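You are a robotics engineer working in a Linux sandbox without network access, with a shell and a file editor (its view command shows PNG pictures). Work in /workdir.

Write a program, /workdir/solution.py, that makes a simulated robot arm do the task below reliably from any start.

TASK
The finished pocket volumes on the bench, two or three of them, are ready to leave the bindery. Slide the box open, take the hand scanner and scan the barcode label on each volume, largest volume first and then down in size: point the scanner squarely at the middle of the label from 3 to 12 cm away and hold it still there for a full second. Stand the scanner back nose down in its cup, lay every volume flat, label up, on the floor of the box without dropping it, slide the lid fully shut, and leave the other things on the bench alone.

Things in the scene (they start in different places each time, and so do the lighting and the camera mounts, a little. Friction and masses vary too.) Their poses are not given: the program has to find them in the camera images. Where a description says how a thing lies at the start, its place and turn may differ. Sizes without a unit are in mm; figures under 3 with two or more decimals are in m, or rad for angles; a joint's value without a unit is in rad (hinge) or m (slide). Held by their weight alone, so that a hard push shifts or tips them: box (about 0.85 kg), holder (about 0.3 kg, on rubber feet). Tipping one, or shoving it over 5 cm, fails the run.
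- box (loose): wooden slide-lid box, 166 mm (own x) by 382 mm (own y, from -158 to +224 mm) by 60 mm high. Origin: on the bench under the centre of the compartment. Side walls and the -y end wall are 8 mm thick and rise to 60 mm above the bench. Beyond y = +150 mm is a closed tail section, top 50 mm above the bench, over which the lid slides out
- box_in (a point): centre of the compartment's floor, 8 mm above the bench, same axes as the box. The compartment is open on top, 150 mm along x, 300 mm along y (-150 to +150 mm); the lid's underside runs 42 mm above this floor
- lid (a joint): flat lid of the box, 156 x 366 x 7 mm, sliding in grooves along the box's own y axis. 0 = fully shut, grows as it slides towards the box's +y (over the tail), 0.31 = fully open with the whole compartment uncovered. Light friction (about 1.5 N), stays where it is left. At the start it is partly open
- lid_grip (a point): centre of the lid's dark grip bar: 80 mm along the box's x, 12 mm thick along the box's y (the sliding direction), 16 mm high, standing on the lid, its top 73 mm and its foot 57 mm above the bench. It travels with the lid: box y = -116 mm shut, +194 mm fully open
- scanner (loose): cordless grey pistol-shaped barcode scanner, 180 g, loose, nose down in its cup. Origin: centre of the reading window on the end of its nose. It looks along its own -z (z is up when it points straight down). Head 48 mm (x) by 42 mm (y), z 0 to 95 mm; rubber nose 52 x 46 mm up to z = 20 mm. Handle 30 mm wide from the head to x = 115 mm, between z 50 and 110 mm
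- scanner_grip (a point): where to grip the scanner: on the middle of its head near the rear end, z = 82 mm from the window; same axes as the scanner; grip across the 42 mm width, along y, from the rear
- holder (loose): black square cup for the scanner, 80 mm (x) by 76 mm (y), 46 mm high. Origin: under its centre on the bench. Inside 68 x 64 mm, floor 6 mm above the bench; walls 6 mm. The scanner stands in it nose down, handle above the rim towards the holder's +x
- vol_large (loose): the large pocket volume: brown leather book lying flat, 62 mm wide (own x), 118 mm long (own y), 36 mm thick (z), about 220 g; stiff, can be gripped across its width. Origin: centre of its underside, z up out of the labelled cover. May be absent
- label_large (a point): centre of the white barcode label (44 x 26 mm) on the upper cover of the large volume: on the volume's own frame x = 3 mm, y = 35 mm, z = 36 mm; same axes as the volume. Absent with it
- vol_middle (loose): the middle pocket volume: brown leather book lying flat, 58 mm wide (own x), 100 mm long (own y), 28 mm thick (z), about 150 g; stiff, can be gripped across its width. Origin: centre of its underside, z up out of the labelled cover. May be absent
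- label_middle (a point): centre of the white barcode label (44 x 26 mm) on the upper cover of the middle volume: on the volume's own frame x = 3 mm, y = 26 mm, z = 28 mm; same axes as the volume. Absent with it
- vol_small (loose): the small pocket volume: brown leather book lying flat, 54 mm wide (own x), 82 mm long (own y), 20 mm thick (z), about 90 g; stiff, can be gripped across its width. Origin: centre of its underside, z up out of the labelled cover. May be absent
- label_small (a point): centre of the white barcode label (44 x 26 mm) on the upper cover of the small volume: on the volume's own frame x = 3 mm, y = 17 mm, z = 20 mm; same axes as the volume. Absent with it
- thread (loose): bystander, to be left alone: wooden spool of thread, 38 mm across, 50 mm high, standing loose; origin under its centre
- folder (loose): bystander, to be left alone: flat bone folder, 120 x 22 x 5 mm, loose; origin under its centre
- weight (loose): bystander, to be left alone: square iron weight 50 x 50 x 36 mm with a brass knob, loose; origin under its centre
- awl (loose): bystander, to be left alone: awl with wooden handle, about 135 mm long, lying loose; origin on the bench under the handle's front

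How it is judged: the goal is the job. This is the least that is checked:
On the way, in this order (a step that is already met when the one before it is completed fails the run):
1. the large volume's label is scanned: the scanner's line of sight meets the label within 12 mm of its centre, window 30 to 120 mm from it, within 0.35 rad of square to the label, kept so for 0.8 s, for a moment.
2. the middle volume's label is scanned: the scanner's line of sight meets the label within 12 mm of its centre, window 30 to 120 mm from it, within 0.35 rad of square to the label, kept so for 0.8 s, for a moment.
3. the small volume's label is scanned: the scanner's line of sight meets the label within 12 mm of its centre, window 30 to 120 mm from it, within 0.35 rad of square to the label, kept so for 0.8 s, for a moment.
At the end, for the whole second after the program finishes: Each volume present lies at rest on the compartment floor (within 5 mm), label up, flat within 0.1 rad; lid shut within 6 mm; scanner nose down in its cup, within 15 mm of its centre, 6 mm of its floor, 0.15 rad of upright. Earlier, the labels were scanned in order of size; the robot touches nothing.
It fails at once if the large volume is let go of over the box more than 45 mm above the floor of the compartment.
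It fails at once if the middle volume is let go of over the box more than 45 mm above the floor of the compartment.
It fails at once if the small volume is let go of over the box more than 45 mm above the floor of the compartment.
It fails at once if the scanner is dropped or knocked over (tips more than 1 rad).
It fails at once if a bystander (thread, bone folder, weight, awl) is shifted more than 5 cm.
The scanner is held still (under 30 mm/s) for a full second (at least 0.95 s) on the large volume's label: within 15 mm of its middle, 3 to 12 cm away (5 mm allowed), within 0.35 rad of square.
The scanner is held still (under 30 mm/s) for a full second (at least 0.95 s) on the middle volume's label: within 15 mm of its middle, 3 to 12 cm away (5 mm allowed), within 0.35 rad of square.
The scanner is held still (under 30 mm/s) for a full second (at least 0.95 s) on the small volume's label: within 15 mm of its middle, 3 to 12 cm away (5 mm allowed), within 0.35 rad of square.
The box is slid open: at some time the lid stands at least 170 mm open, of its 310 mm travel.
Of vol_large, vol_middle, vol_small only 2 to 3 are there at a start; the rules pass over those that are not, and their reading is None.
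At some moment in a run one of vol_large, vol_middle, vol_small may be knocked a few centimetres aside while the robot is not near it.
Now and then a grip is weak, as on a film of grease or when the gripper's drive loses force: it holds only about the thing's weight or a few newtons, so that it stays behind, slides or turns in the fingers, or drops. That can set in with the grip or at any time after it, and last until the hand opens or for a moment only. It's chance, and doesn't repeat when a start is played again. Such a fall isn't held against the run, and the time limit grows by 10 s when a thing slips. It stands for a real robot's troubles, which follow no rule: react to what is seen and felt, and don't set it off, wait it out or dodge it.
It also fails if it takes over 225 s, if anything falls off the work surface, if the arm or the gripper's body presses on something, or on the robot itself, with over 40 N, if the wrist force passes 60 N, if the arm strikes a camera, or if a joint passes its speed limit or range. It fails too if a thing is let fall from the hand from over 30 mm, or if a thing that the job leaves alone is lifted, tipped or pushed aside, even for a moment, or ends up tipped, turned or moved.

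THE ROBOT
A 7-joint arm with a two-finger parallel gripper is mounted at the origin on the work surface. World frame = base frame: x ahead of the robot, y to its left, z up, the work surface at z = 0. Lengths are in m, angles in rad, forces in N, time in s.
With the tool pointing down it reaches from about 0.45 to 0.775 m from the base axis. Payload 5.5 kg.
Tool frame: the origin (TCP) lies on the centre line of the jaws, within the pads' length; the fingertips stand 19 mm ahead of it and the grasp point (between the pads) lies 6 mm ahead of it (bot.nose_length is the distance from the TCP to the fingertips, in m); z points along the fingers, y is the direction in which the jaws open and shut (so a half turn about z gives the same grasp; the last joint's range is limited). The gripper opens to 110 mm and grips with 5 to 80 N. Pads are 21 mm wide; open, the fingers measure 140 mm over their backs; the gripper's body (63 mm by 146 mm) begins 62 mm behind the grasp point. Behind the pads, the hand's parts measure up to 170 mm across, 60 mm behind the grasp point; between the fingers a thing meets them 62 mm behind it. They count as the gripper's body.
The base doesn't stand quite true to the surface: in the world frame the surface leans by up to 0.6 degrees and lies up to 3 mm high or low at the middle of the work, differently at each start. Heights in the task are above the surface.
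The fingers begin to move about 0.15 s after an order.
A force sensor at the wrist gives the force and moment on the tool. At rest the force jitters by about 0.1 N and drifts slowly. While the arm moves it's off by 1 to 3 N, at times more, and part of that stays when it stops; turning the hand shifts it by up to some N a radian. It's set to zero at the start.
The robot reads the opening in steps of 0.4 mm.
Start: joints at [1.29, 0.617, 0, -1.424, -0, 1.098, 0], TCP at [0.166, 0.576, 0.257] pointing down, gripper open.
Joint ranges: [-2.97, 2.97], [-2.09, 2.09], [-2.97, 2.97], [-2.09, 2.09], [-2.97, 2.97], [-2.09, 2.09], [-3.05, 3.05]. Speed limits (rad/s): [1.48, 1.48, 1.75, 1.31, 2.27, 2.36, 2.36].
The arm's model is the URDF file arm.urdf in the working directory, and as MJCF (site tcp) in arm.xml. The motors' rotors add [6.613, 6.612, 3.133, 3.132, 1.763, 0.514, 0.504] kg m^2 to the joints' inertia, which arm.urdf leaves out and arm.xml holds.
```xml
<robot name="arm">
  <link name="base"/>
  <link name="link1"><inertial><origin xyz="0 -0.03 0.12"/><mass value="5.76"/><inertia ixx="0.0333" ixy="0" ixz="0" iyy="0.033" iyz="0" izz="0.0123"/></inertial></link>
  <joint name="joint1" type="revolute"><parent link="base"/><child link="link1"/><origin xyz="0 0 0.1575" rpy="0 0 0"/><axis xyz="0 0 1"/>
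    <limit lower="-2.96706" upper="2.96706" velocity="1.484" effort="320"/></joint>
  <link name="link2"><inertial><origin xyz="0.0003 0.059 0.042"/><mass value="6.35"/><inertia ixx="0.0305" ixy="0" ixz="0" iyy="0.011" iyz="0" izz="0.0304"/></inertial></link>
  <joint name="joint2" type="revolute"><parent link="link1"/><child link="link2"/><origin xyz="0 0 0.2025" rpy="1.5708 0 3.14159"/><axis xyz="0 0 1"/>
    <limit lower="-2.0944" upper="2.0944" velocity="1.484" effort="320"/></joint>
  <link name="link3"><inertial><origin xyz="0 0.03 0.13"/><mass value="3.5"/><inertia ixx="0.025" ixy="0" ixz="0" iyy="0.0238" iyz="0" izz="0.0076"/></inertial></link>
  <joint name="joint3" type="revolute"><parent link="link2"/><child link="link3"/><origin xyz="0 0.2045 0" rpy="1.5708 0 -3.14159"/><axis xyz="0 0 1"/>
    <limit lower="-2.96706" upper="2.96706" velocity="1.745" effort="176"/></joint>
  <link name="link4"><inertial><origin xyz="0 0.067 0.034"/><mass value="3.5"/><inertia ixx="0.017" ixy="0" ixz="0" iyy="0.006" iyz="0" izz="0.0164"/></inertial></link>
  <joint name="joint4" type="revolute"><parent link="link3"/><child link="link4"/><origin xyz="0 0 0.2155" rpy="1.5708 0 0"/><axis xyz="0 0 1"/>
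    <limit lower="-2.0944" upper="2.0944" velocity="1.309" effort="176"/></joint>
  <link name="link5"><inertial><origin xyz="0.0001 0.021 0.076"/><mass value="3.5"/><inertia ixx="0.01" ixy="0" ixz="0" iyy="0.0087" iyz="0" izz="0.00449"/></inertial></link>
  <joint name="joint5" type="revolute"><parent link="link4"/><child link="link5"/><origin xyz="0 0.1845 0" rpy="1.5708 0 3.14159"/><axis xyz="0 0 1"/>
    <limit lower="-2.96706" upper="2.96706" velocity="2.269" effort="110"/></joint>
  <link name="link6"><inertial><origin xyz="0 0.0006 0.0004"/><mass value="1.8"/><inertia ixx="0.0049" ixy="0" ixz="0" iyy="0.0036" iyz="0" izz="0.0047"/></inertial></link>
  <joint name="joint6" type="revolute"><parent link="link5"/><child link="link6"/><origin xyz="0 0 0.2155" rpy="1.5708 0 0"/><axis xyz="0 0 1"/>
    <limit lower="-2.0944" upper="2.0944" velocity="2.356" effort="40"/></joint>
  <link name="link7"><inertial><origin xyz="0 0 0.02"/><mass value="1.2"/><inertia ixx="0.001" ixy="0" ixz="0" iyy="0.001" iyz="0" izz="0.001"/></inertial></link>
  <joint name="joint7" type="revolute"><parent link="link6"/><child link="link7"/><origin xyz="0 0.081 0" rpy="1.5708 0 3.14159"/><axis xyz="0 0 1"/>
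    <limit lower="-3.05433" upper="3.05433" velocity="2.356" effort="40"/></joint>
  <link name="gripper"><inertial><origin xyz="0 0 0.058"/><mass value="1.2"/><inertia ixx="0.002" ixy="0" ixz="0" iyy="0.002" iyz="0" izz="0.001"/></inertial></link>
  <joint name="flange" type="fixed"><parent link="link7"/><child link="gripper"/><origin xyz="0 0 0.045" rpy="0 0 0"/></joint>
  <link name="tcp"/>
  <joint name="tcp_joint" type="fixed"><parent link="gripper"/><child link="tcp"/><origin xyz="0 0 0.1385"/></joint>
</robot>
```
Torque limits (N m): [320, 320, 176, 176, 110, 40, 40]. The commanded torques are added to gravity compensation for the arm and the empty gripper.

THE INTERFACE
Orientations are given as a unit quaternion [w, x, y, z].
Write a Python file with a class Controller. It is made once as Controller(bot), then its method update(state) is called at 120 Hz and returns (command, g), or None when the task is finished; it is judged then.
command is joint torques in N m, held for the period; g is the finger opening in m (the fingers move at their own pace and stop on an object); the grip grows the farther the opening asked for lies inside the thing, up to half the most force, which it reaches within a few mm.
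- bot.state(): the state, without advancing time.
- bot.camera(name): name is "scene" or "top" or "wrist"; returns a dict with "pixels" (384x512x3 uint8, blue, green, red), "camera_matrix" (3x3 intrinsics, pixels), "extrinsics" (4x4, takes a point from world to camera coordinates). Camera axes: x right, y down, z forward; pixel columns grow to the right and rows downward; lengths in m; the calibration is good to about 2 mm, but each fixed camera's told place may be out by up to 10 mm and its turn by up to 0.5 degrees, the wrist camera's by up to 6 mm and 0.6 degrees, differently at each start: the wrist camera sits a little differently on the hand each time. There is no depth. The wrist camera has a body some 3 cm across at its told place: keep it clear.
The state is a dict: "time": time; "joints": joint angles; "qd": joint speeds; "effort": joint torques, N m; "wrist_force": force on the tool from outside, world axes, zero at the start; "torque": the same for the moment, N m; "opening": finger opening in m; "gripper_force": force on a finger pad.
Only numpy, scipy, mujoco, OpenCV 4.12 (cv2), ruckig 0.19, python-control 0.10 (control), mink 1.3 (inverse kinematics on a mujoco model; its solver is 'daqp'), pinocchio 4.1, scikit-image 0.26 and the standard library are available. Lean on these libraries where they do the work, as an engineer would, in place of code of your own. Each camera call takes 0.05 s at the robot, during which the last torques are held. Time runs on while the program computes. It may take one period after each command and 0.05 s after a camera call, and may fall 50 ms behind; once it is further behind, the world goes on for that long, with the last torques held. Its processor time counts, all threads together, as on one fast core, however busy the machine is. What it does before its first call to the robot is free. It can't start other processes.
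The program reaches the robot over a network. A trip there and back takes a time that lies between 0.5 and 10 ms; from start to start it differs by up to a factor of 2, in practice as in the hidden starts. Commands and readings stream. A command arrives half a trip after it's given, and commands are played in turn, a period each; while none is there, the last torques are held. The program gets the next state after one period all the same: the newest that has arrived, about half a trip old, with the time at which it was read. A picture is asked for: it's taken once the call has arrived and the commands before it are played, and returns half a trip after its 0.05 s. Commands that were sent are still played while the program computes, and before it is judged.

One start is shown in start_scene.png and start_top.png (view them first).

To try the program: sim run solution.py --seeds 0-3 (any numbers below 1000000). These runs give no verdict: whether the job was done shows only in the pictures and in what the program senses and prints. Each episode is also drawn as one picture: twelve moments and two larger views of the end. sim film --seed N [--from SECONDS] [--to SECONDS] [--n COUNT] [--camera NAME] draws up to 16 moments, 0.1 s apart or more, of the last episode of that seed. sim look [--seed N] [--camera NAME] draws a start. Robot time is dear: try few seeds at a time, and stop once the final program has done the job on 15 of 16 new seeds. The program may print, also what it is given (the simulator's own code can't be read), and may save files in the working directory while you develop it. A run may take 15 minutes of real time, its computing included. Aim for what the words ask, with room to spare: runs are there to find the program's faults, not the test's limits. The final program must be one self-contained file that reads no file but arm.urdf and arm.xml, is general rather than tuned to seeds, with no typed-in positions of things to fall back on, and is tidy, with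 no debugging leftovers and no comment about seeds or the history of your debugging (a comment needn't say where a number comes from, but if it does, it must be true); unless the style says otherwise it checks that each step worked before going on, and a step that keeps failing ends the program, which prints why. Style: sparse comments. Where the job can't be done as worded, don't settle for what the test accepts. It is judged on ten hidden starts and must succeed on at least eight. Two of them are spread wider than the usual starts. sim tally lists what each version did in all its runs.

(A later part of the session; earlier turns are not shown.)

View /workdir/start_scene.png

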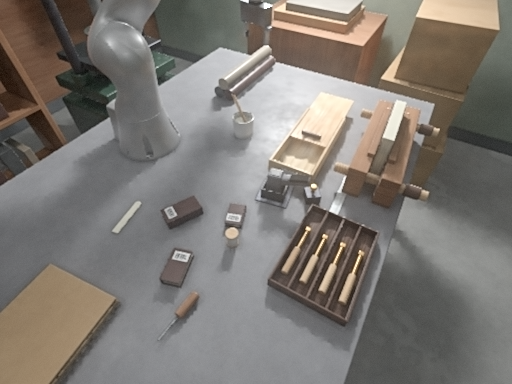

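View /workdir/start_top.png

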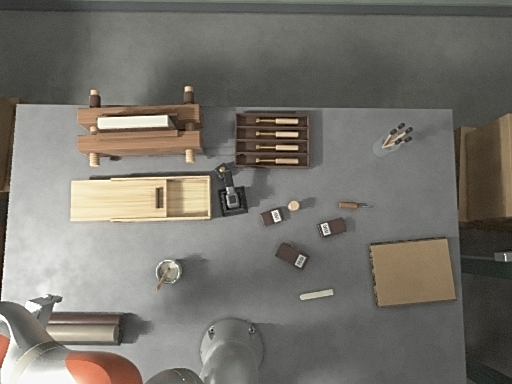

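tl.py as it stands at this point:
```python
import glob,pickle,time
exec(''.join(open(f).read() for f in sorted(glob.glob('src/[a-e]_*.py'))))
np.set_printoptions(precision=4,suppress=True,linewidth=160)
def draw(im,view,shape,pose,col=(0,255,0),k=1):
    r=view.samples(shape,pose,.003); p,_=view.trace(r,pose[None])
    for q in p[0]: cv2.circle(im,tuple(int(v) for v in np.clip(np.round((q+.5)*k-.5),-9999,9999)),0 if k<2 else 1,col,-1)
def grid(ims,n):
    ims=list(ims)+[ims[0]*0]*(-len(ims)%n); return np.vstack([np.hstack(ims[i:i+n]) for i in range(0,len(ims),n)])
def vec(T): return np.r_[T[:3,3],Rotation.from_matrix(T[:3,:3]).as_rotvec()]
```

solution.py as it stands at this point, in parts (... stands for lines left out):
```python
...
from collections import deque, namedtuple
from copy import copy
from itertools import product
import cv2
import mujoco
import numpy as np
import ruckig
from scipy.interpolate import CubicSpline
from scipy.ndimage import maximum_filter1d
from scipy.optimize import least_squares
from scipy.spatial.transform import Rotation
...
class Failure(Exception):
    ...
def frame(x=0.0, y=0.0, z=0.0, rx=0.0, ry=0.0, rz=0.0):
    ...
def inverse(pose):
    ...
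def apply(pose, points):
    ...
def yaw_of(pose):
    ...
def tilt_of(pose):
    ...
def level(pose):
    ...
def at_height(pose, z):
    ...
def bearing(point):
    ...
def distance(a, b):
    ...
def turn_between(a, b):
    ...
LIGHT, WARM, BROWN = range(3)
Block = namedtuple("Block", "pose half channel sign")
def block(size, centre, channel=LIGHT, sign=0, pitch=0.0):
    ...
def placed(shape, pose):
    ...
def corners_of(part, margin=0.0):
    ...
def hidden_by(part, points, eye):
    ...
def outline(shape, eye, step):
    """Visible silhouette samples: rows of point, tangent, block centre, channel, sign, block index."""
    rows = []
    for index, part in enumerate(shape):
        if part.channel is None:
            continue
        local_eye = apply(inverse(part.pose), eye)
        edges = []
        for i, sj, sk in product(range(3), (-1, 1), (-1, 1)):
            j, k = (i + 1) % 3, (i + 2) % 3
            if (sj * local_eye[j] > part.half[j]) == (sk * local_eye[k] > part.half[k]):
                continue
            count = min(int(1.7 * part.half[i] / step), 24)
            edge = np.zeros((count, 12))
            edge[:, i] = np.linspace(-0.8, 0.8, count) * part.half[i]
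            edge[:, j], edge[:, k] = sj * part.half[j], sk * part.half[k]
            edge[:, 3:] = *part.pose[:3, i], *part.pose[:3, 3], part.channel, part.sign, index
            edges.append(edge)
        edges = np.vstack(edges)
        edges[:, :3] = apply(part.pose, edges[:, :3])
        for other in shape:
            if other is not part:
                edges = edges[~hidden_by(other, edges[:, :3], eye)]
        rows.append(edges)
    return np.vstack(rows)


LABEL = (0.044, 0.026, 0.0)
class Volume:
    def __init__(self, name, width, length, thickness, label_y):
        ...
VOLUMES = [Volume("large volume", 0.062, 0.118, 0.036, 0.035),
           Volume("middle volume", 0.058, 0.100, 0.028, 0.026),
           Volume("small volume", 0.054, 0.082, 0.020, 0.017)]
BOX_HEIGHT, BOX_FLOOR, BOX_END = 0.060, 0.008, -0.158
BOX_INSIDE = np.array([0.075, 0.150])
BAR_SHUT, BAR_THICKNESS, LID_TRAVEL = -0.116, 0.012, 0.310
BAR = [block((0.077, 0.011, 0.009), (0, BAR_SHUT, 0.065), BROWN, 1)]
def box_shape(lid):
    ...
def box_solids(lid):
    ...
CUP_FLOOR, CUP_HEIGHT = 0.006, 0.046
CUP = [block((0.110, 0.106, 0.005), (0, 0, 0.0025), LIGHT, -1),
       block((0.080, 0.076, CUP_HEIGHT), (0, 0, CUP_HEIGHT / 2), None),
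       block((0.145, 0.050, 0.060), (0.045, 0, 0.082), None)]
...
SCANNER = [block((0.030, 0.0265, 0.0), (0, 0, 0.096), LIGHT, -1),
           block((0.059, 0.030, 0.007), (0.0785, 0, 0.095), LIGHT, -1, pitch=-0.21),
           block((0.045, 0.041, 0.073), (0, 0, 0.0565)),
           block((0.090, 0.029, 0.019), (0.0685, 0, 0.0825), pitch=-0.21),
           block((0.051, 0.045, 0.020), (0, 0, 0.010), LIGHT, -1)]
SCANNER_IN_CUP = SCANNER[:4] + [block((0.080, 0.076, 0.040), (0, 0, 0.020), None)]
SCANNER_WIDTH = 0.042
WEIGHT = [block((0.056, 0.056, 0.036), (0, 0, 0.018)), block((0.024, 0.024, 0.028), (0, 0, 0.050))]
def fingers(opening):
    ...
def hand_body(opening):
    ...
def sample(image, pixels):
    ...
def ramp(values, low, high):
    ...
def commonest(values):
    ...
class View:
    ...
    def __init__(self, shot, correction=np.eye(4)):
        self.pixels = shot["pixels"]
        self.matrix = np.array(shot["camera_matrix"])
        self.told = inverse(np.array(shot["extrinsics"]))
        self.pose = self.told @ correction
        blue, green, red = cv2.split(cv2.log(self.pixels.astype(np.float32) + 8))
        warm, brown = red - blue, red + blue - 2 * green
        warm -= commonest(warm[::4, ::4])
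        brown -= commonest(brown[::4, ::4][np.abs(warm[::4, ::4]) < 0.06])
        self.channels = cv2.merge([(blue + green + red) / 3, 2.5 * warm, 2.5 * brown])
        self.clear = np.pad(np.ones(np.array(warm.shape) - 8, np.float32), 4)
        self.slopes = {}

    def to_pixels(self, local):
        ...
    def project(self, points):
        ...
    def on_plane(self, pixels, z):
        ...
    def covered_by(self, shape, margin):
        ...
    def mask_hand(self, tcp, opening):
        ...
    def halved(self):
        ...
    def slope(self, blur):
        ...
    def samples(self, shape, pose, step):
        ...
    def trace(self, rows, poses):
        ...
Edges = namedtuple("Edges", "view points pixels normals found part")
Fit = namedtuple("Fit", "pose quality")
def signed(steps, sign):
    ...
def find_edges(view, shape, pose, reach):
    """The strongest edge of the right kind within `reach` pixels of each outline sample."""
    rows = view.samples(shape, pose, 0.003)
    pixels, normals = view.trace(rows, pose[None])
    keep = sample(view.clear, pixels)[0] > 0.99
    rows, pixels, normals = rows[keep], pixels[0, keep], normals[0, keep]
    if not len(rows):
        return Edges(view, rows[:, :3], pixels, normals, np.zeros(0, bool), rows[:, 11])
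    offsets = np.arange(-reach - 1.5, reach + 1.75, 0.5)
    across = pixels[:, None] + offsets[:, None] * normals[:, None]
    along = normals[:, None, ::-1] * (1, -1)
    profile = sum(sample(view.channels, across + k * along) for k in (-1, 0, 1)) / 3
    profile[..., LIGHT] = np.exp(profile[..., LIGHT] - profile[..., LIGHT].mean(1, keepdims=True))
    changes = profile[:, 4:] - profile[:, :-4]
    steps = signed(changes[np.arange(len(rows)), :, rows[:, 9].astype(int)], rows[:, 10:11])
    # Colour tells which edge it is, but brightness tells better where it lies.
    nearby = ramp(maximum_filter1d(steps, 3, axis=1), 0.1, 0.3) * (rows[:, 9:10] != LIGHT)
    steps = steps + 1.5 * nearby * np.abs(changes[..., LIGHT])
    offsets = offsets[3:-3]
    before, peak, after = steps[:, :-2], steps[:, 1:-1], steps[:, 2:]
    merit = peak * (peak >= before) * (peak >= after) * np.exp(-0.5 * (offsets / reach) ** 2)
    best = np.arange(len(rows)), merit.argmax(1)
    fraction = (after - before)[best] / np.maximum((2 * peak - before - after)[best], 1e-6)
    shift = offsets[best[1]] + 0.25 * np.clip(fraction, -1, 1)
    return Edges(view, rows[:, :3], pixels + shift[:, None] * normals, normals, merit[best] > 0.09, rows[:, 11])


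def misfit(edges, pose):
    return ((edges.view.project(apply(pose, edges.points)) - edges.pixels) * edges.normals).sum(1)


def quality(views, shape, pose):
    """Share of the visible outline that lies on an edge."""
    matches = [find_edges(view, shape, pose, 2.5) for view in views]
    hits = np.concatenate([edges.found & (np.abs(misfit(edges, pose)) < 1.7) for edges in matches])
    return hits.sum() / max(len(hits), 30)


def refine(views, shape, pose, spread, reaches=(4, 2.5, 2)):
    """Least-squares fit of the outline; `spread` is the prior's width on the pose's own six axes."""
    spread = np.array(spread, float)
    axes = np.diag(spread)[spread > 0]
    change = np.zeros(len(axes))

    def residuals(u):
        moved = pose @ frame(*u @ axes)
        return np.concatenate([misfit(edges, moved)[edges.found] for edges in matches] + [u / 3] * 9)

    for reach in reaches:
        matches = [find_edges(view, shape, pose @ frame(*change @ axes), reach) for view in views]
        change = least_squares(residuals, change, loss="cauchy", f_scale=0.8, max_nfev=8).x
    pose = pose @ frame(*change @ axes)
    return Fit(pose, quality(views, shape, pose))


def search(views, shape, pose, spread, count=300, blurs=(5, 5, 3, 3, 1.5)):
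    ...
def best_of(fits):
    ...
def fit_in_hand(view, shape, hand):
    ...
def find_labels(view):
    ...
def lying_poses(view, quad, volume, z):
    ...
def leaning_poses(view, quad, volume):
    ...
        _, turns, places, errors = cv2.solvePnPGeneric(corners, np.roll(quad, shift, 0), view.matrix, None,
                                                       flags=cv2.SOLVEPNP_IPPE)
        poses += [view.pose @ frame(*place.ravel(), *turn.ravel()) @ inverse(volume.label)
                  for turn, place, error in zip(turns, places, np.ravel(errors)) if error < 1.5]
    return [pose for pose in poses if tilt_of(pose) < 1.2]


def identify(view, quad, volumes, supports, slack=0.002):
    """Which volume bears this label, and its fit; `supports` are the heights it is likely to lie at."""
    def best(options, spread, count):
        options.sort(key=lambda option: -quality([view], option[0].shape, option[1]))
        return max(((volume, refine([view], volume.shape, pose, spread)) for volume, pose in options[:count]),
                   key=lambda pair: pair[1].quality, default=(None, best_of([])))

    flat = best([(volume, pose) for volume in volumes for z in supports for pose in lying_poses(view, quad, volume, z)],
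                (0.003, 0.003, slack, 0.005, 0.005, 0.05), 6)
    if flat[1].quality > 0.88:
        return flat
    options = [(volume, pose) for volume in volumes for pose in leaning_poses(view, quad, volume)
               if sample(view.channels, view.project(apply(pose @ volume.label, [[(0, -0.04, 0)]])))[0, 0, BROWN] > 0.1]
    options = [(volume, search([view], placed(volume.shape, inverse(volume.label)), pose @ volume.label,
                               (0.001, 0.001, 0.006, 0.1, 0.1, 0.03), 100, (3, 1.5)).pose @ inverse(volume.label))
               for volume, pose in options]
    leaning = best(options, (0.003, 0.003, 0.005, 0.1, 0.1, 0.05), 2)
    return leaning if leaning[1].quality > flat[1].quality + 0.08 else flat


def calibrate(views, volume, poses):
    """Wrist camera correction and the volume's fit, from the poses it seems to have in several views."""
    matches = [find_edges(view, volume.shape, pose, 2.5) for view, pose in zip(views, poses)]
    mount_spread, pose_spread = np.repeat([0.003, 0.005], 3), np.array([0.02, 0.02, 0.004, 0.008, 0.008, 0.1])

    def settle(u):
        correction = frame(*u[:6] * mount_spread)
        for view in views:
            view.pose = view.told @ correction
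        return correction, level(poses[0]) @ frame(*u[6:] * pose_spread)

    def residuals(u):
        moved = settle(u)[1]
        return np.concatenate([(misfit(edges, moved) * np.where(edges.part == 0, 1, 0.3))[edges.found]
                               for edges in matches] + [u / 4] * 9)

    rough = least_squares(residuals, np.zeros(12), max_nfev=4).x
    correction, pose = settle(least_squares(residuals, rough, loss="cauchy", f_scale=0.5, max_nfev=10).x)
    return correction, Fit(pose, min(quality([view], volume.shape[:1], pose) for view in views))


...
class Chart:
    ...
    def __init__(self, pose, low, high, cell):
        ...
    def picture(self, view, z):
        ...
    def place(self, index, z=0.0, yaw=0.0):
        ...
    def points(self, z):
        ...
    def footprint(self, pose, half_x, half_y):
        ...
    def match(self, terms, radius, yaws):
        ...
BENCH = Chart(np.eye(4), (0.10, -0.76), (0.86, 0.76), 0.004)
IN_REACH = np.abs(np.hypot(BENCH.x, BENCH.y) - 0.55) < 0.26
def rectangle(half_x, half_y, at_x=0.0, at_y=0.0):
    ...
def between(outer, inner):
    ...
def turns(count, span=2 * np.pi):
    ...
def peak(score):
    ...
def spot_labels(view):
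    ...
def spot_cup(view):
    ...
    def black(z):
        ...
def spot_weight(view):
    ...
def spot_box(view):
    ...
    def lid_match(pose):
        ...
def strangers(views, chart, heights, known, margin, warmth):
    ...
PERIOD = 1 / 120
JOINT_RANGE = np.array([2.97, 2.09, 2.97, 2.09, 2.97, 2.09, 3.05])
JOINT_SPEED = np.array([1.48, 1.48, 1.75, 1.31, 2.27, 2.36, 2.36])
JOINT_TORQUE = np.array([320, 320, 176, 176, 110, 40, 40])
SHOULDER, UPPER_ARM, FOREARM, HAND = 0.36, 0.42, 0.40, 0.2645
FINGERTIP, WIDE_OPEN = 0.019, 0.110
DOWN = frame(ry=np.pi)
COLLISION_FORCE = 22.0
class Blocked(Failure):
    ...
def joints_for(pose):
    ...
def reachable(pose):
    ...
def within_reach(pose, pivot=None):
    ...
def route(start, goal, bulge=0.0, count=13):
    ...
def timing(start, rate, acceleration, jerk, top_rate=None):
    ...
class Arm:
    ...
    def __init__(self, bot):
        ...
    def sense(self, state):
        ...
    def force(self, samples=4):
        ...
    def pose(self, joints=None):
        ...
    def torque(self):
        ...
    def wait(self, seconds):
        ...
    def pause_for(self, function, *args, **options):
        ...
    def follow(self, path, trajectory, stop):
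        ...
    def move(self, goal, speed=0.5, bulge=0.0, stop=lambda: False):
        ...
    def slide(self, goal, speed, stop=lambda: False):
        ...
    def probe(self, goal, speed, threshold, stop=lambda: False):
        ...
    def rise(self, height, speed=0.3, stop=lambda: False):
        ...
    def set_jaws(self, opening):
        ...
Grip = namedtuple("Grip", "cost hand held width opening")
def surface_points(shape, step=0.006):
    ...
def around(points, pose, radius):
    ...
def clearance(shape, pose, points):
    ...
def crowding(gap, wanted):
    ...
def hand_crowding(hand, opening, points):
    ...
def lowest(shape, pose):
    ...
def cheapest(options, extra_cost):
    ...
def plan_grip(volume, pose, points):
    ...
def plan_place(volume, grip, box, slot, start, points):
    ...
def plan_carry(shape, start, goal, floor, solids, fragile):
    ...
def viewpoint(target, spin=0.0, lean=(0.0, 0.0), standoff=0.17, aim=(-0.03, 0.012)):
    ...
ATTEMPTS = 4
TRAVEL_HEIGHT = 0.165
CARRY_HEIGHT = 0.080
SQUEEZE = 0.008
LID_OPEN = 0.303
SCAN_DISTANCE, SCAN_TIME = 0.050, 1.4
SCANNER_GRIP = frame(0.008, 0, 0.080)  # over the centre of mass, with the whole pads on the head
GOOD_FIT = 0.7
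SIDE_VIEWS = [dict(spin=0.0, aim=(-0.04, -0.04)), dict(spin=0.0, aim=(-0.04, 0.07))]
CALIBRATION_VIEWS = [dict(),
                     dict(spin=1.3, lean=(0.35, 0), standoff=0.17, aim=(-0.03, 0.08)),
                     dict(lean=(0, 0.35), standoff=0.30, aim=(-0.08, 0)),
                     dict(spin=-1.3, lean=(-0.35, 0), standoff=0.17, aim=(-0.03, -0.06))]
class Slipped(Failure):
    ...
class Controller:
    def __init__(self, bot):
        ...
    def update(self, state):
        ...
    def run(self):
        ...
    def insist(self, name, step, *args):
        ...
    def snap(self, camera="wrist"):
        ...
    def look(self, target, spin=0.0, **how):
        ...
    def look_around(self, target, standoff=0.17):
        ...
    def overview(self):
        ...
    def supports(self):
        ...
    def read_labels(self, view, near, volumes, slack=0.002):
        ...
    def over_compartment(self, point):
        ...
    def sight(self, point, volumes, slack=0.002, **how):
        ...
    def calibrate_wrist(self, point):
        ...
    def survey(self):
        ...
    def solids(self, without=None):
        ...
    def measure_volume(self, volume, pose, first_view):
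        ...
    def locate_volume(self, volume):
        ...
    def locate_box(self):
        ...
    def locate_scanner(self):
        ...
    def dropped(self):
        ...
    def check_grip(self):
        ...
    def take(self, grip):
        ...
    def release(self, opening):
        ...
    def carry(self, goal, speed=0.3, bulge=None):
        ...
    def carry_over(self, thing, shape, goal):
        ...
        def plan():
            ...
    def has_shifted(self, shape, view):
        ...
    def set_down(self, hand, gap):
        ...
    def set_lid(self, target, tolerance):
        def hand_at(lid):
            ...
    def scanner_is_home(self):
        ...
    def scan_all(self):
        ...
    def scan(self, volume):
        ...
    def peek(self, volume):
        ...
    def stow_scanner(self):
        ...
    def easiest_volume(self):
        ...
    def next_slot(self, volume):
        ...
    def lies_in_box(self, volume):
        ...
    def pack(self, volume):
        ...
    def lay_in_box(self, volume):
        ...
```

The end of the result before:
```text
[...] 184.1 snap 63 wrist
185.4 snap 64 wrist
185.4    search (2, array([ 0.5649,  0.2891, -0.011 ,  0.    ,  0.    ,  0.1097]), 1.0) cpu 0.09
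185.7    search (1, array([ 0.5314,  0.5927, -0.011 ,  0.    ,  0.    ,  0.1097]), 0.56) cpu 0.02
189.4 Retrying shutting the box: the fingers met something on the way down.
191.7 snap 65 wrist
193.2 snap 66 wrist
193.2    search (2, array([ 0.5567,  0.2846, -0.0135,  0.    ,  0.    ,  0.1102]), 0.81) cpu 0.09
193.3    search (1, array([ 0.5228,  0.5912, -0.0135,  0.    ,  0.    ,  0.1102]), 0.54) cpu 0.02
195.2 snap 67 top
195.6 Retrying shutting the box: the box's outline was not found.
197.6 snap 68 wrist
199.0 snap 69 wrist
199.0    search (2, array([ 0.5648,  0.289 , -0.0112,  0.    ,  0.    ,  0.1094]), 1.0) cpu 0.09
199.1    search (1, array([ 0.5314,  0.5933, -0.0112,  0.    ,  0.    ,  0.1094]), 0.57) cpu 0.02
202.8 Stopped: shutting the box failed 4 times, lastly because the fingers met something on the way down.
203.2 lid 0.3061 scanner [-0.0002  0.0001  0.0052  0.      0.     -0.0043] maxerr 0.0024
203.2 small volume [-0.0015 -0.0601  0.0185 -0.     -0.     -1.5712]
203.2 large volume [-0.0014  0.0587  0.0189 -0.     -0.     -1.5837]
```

```bash
cd /workdir; cat >> tl.py <<'EOF'
def load(id): return pickle.load(open(sorted(glob.glob(f'data/run_*{id}*.pkl'))[-1],'rb'))
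def mkview(p):
    v=View(p)
    if p['name']=='wrist': v.mask_hand(p['T'],p['opening'])
    return v
def show(v,shape,pose,k=3,size=(512,384),ch=None,at=(0,0,.02)):
    im=v.pixels if ch is None else cv2.cvtColor(np.clip(100+200*v.channels[...,ch],0,255).astype('u1'),8)
    im=im.copy(); im[v.clear==0]//=2
    im=cv2.resize(im,None,fx=k,fy=k); e=find_edges(v,shape,pose,2.5)
    if len(e.points):
      ok=e.found&(abs(misfit(e,pose))<1.7)
      for q,o in zip(v.project(apply(pose,e.points)),ok): cv2.circle(im,tuple(int(a) for a in (q+.5)*k),1,(0,255,0) if o else (0,0,255),-1)
    return im if k==1 else cv2.getRectSubPix(im,size,tuple(k*v.project(apply(pose,at))))
NV={v.name:v for v in VOLUMES}
EOF
cat > t6.py <<'EOF'
from tl import *
log,P,_=load('215907')
V=P[30]['vols']; M=frame(0.5272,-0.0862,0.001,rz=-1.3142)
ims=[]
for i,n,p in [(6,2,V['small volume']),(44,0,V['large volume']),(27,1,M)]:
    v=mkview(P[i]); ims+=[show(v,VOLUMES[n].shape,p,1),show(v,VOLUMES[n].shape,p),show(v,VOLUMES[n].shape,p,ch=2)]
for i in (60,61): ims.append(show(mkview(P[i]),box_shape(.3),P[40]['box'],1))
ims.append(show(mkview(P[50]),VOLUMES[0].shape,P[50]['T']@P[50]['held'],1))
cv2.imwrite('z.png',grid(ims,3))
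EOF
python t6.py
```

View /workdir/z.png

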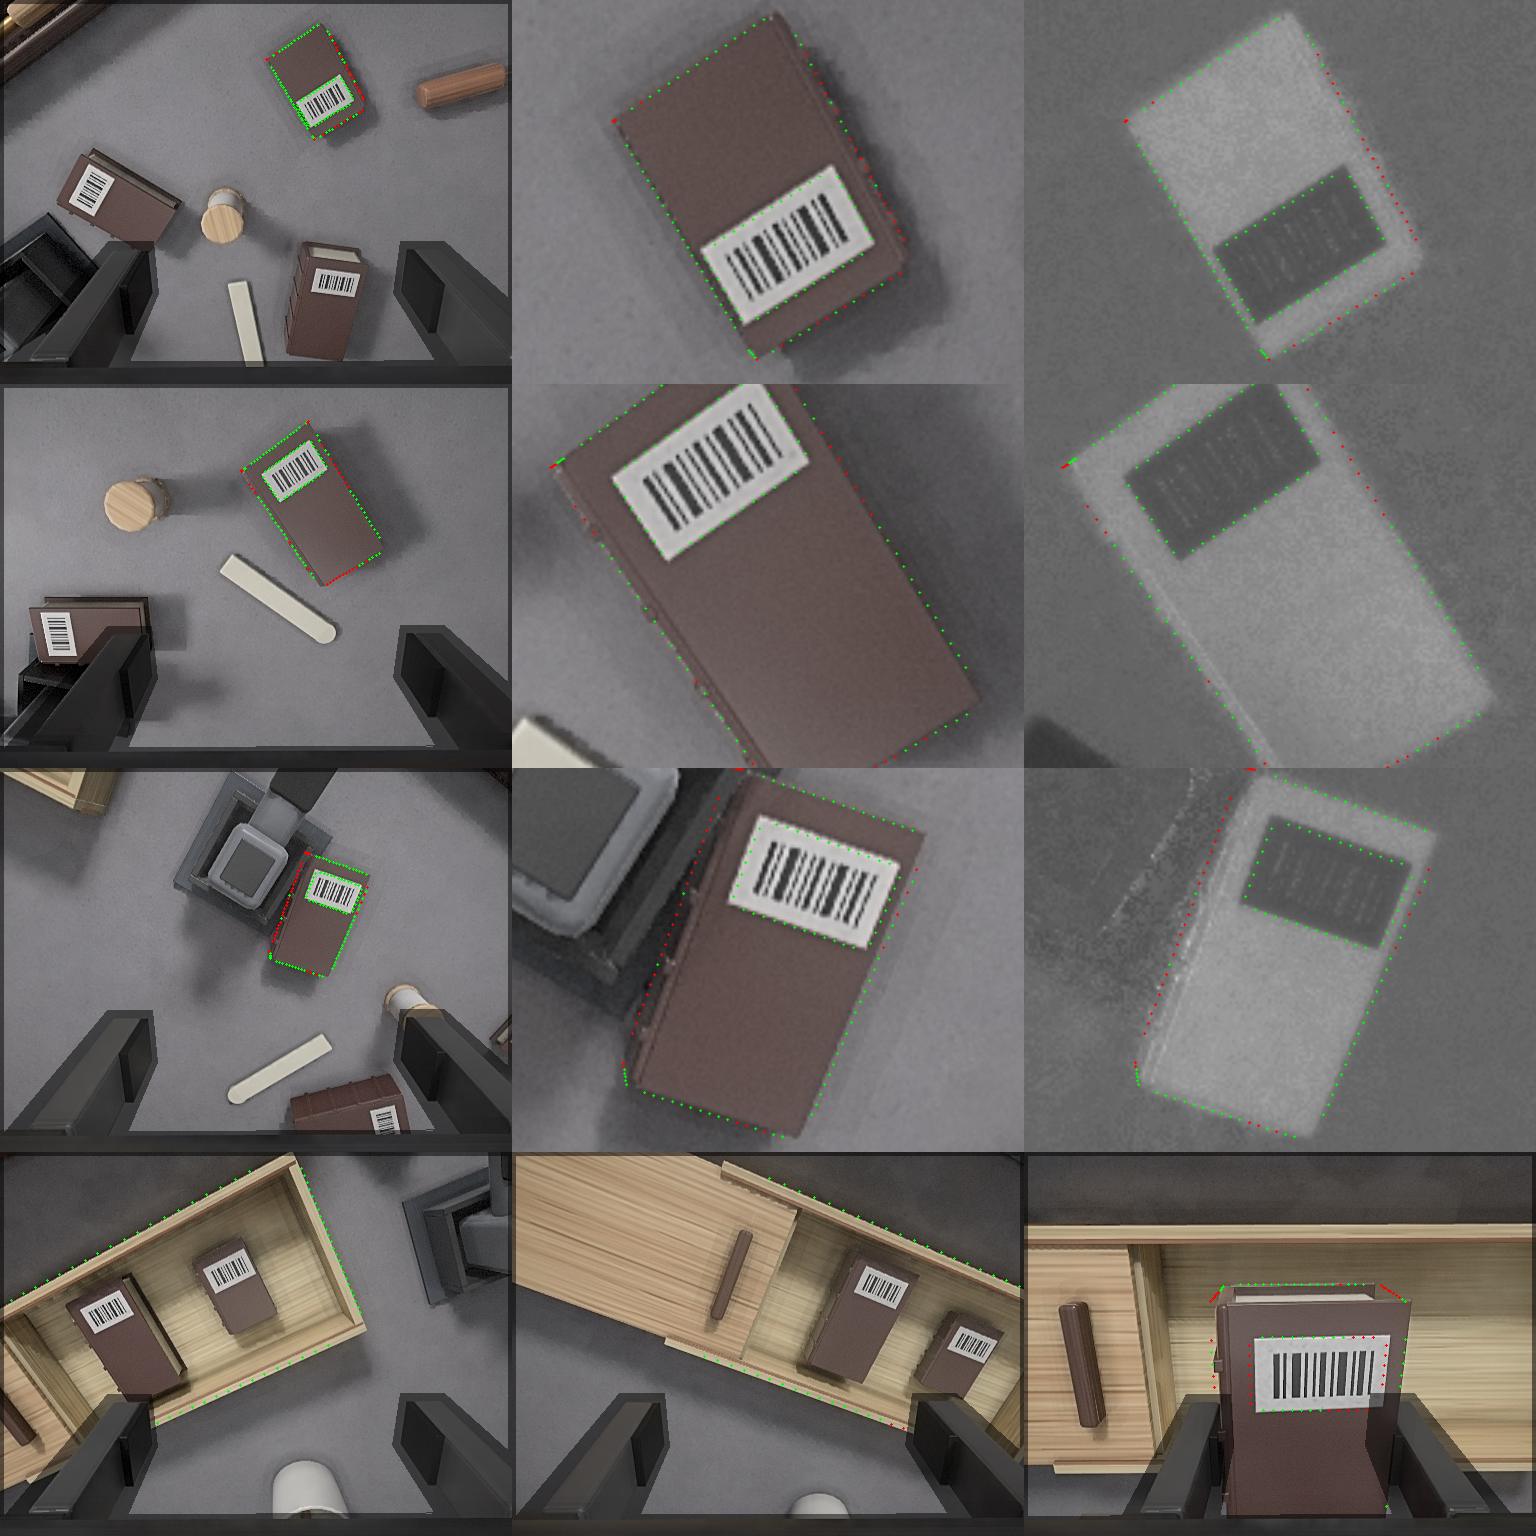

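```bash
cd /workdir; cat > ed.py <<'EOF'
class F:
    def __init__(s,n):
        import glob; s.n=glob.glob(f'/workdir/src/{n}_*.py')[0] if len(n)==1 else n; s.s=open(s.n).read()
    def rep(s,a,b):
        assert a in s.s,a; s.s=s.s.replace(a,b); return s
    def span(s,a,b,new):
        i=s.s.index(a); j=s.s.index(b,i+1) if b else len(s.s); s.s=s.s[:i]+new+s.s[j:]; return s
    def save(s): open(s.n,'w').write(s.s)
EOF
python - <<'EOF'
from ed import F
F('b').rep("/ step), 24)","/ step), 50)").save()
f=F('c')
f.rep("2.5 * warm, 2.5 * brown]","np.minimum(2.5 * warm, 0.8), 2.5 * brown]")
f.span("    offsets = np.arange(-reach - 1.5","    before, peak, after",'''    offsets = np.arange(-reach - 3, reach + 3.25, 0.5)
    across = pixels[:, None] + offsets[:, None] * normals[:, None]
    along = normals[:, None, ::-1] * (1, -1)
    profile = sum(sample(view.channels, across + k * along) for k in (-1, 0, 1)) / 3
    light = np.exp(profile[..., LIGHT] - profile[..., LIGHT].mean(1, keepdims=True))
    light = light[:, 7:-3] - light[:, 3:-7]
    colour = profile[np.arange(len(rows)), :, rows[:, 9].astype(int)]
    colour = signed(colour[:, 10:] - colour[:, :-10], rows[:, 10:11])
    # Colour is blurred: it tells which edge it is, and brightness tells where it lies.
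    steps = np.where(rows[:, 9:10] == LIGHT, signed(light, rows[:, 10:11]),
                     colour + 1.5 * ramp(colour, 0.05, 0.25) * np.abs(light))
    offsets = offsets[6:-6]
''')
f.rep('''def quality(views''','''def hits(edges, pose):
    return edges.found & (np.abs(misfit(edges, pose)) < 2.0)


def softened(errors, scale):
    """Residuals whose squares are the Cauchy loss, so that a prior beside them stays quadratic."""
    return np.sign(errors) * scale * np.sqrt(np.log1p((errors / scale) ** 2))


def quality(views''')
f.span("    matches = [find_edges(view, shape, pose, 2.5) for view in views]","def refine",'''    matched = np.concatenate([hits(find_edges(view, shape, pose, 2.5), pose) for view in views])
    return matched.sum() / max(len(matched), 30)


''')
f.rep("np.concatenate([misfit(edges, moved)[edges.found] for edges in matches] + [u / 3] * 9)","np.concatenate([softened(misfit(edges, moved)[edges.found], 0.8) for edges in matches] + [1.5 * u])")
f.rep('''least_squares(residuals, change, loss="cauchy", f_scale=0.8, max_nfev=8)''',"least_squares(residuals, change, max_nfev=7, ftol=1e-3)")
f.span("        return np.concatenate([(misfit(edges, moved) * np.where","    return correction, Fit",'''        return np.concatenate([softened(misfit(edges, moved) * np.where(edges.part == 0, 1, 0.3), scale)[edges.found]
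                               for edges in matches] + [0.75 * u])

    rough = least_squares(residuals, np.zeros(12), args=(100,), max_nfev=8).x
    correction, pose = settle(least_squares(residuals, rough, args=(0.5,), max_nfev=10).x)
''').rep("    def residuals(u):\n        moved = settle","    def residuals(u, scale):\n        moved = settle")
f.span("def identify(","def calibrate(",'''def likeness(view, volume, pose):
    """Like `quality`, with extra weight on the end far from the label, which tells the sizes apart."""
    edges = find_edges(view, volume.shape, pose, 2.5)
    matched = hits(edges, pose)
    far = (edges.points[:, 1] < 0.001 - volume.length / 2) & (np.abs(edges.points[:, 0]) < 0.45 * volume.width)
    return 0.75 * matched.sum() / max(len(matched), 30) + 0.25 * (edges.found[far].mean() if far.sum() > 4 else 0.5)


def identify(view, quad, volumes, support, slack):
    """Which volume bears this label, and its fit; it is likely to lie within `slack` of height `support`."""
    def best(options, spread):
        fits = [(None, best_of([]))]
        for volume, pose in options:
            pose = refine([view], volume.shape, pose, spread, (3, 2)).pose
            fits.append((volume, Fit(pose, likeness(view, volume, pose))))
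        return max(fits, key=lambda pair: pair[1].quality)

    def covered(volume, pose):
        ends = apply(pose @ volume.label, [[(x, y, 0) for x in (-0.015, -0.003, 0.01)] for y in (-0.04, 0.04)])
        behind, ahead = sample(view.channels, view.project(ends))[..., BROWN].mean(1)
        return behind > min(ahead, 0.1)

    flat = best([(volume, pose) for volume in volumes for pose in lying_poses(view, quad, volume, support)
                 if covered(volume, pose)], (0.003, 0.003, slack, 0.005, 0.005, 0.05))
    if flat[1].quality > 0.82:
        return flat
    leaning = best([(volume, search([view], placed(volume.shape, inverse(volume.label)), pose @ volume.label,
                                    (0.001, 0.001, 0.006, 0.1, 0.1, 0.03), 100, (3, 1.5)).pose @ inverse(volume.label))
                    for volume in volumes for pose in leaning_poses(view, quad, volume) if covered(volume, pose)],
                   (0.003, 0.003, 0.005, 0.1, 0.1, 0.05))
    return leaning if leaning[1].quality > max(flat[1].quality + 0.1, 0.8) else flat


''')
f.save()
EOF
cat > t7.py <<'EOF'
from tl import *
log,P,_=load('215907')
for i,p in enumerate(P):
    if p['name']!='wrist' or i>62: continue
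    v=mkview(p); o=[]
    for q in find_labels(v):
        c=v.on_plane(q,.03).mean(0); sup=.009 if c[1]>.1 else .001
        vol,f=identify(v,q,VOLUMES,sup,.005 if i<6 else .002)
        o.append('(%.2f) %s %.2f z%.1f t%.2f'%(c[1],vol and vol.name[0],f.quality,f.pose[2,3]*1e3,tilt_of(f.pose))+str(np.round([identify(v,q,[k],sup,.002)[1].quality for k in VOLUMES],2)))
    if o: print(i,' | '.join(o))
for i in (28,30,33,60,63,65,68):
    V=[mkview(P[i]),mkview(P[i+1])]; b=search(V,box_shape(P[i]['lid']),at_height(P[i]['box'],.001),(.01,.012,.002,0,0,.04)); l=search(V,BAR,b.pose@frame(y=P[i]['lid']),(0,.04,0,0,0,0)); print(vec(b.pose),b.quality,(inverse(b.pose)@l.pose)[1,3],l.quality)
EOF
python t7.py
```

```text
1 (-0.27) l 0.83 z1.3 t0.00[0.83 0.64 0.5 ] | (-0.12) m 0.96 z1.5 t0.00[0.45 0.96 0.35] | (-0.35) s 1.00 z1.8 t0.00[0.33 0.44 1.  ]
2 (-0.27) l 0.97 z0.9 t0.00[0.96 0.49 0.27]
3 (-0.27) l 0.98 z2.2 t0.00[0.98 0.39 0.26] | (-0.35) s 0.96 z0.1 t0.00[0.32 0.51 0.96]
4 (-0.27) l 1.00 z4.3 t0.00[1.   0.97 0.23]
5 (-0.27) l 0.96 z1.0 t0.00[0.96 0.62 0.27] | (-0.35) s 1.00 z-2.7 t0.00[0.26 0.31 1.  ]
6 (-0.27) l 0.96 z1.9 t0.00[0.96 0.51 0.34] | (-0.13) m 0.98 z-0.4 t0.00[0.3  0.98 0.52] | (-0.35) s 0.99 z0.6 t0.00[0.29 0.39 0.99]
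7 (-0.27) l 0.88 z0.7 t0.00[0.88 0.54 0.37] | (-0.35) s 0.99 z-1.7 t0.00[0.23 0.35 0.99]
9 (-0.35) s 0.99 z0.6 t0.00[0.25 0.45 0.99]
10 (-0.36) s 0.95 z-0.8 t0.00[0.26 0.43 0.95]
11 (-0.27) l 0.95 z2.0 t0.00[0.95 0.87 0.36] | (-0.13) m 0.99 z0.2 t0.00[0.47 0.99 0.48] | (-0.35) s 0.95 z1.0 t0.00[0.27 0.47 0.95]
12 (-0.35) s 0.99 z0.8 t0.00[0.28 0.48 0.99]
13 (-0.08) m 0.83 z1.3 t0.00[0.81 0.83 0.46] | (-0.27) l 0.99 z1.0 t0.00[0.99 0.5  0.29]
14 (-0.27) l 0.96 z1.1 t0.00[0.96 0.38 0.4 ]
15 (-0.08) m 0.96 z1.6 t0.00[0.39 0.96 0.46] | (-0.27) l 1.00 z1.9 t0.00[1.   0.97 0.23]
16 (-0.35) s 0.87 z1.0 t0.00[0.35 0.49 0.87] | (-0.27) l 0.97 z1.1 t0.00[0.97 0.43 0.3 ]
17 (-0.08) m 1.00 z1.2 t0.00[0.39 1.   0.45] | (-0.27) l 0.83 z-6.7 t0.06[0.83 0.51 0.37] | (-0.35) s 0.99 z0.9 t0.00[0.3  0.46 0.99]
19 (-0.28) l 0.82 z1.1 t0.00[0.82 0.68 0.  ] | (-0.35) s 1.00 z0.6 t0.00[0.44 0.42 1.  ]
20 (-0.35) s 0.99 z0.2 t0.00[0.27 0.44 0.99]
21 (-0.27) l 0.97 z1.8 t0.00[0.97 0.85 0.33] | (-0.08) m 0.97 z0.7 t0.00[0.41 0.97 0.48] | (-0.35) s 0.92 z1.2 t0.00[0.47 0.69 0.92]
22 (-0.35) s 0.99 z0.5 t0.00[0.24 0.41 0.99]
23 (-0.28) l 0.97 z1.7 t0.00[0.97 0.46 0.3 ] | (-0.35) s 0.99 z0.6 t0.00[0.45 0.36 0.99] | (-0.09) m 0.72 z-0.1 t0.00[0.28 0.72 0.45]
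24 (-0.35) s 0.98 z0.3 t0.00[0.24 0.39 0.98] | (-0.26) m 0.28 z0.9 t0.00[0.27 0.28 0.15]
25 (-0.28) l 0.94 z-0.3 t0.00[0.94 0.58 0.39]
26 (-0.27) l 1.00 z0.4 t0.00[1.   0.48 0.27]
27 (-0.08) m 0.93 z-0.6 t0.00[0.38 0.92 0.59] | (-0.28) l 0.88 z0.9 t0.00[0.88 0.55 0.42]
35 (-0.08) m 0.96 z-1.0 t0.00[0.31 0.96 0.47]
36 (-0.08) m 1.00 z0.3 t0.00[0.48 1.   0.44]
37 (-0.27) l 0.94 z1.6 t0.00[0.94 0.35 0.15]
38 (-0.27) l 0.97 z1.8 t0.00[0.97 0.81 0.14]
39 (-0.35) s 0.95 z0.2 t0.00[0.26 0.35 0.95]
40 (-0.35) s 0.98 z-0.2 t0.00[0.25 0.33 0.98]
41 (-0.08) m 0.84 z0.9 t0.00[0.46 0.84 0.38]
42 (-0.08) m 0.96 z-0.9 t0.00[0.35 0.96 0.49]
43 (-0.08) m 1.00 z0.3 t0.00[0.48 1.   0.46]
44 (-0.08) m 0.97 z1.0 t0.00[0.33 0.97 0.49] | (-0.27) l 0.98 z0.6 t0.00[0.98 0.46 0.27]
45 (-0.27) l 0.98 z0.8 t0.00[0.98 0.48 0.28]
46 (-0.28) l 1.00 z0.4 t0.00[1.   0.46 0.28] | (-0.08) m 0.96 z1.1 t0.00[0.34 0.96 0.49]
47 (-0.27) l 0.98 z0.8 t0.00[0.98 0.5  0.27]
48 (-0.28) l 0.95 z-0.0 t0.00[0.95 0.56 0.37]
49 (-0.27) l 1.00 z0.3 t0.00[1.   0.48 0.29]
50 (0.32) l 0.12 z10.4 t0.00[0.12 0.06 0.11]
51 (0.35) l 0.98 z6.0 t0.00[0.98 0.63 0.43]
52 (0.35) l 1.00 z5.9 t0.00[1.   0.49 0.34]
53 (-0.35) s 1.00 z0.2 t0.00[0.22 0.37 1.  ]
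54 (-0.35) s 0.99 z-0.3 t0.00[0.23 0.41 0.99]
55 (0.35) l 0.97 z6.3 t0.00[0.97 0.47 0.59] | (0.21) s 0.82 z128.0 t0.00[0.1  0.12 0.82]
56 (0.23) s 0.90 z6.6 t0.00[0.5  0.32 0.9 ]
57 (0.23) s 1.00 z8.4 t0.00[0.19 0.34 1.  ]
58 (0.35) l 0.98 z7.3 t0.00[0.98 0.59 0.51] | (0.23) s 0.99 z7.4 t0.00[0.25 0.43 0.99]
59 (0.35) l 0.85 z7.6 t0.00[0.85 0.44 0.29] | (0.23) s 1.00 z6.8 t0.00[0.26 0.43 1.  ]
60 (0.36) l 0.98 z7.4 t0.00[0.98 0.51 0.53] | (0.23) s 1.00 z7.3 t0.00[0.27 0.46 1.  ]
61 (0.34) l 0.82 z7.8 t0.00[0.82 0.55 0.51] | (0.23) s 0.91 z8.3 t0.00[0.49 0.58 0.91]
[ 0.5623  0.2904 -0.0001  0.      0.      0.1101] 1.0 0.07342260887288848 0.875
[0.562 0.291 0.    0.    0.    0.11 ] 1.0 0.3025723026228092 0.9807692307692307
[0.5621 0.2911 0.0008 0.     0.     0.109 ] 0.9470899470899471 0.3027051987395428 0.972972972972973
[0.5621 0.2911 0.0007 0.     0.     0.1095] 0.9633507853403142 0.30266575074862245 0.9871794871794872
[0.562  0.2911 0.0007 0.     0.     0.1092] 0.9578947368421052 0.3026170860300061 0.9864864864864865
[ 0.5619  0.291  -0.0001  0.      0.      0.11  ] 1.0 0.3029334505727126 0.9807692307692307
[0.5621 0.2911 0.0007 0.     0.     0.1093] 0.9578947368421052 0.3031356580225135 0.9864864864864865
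```

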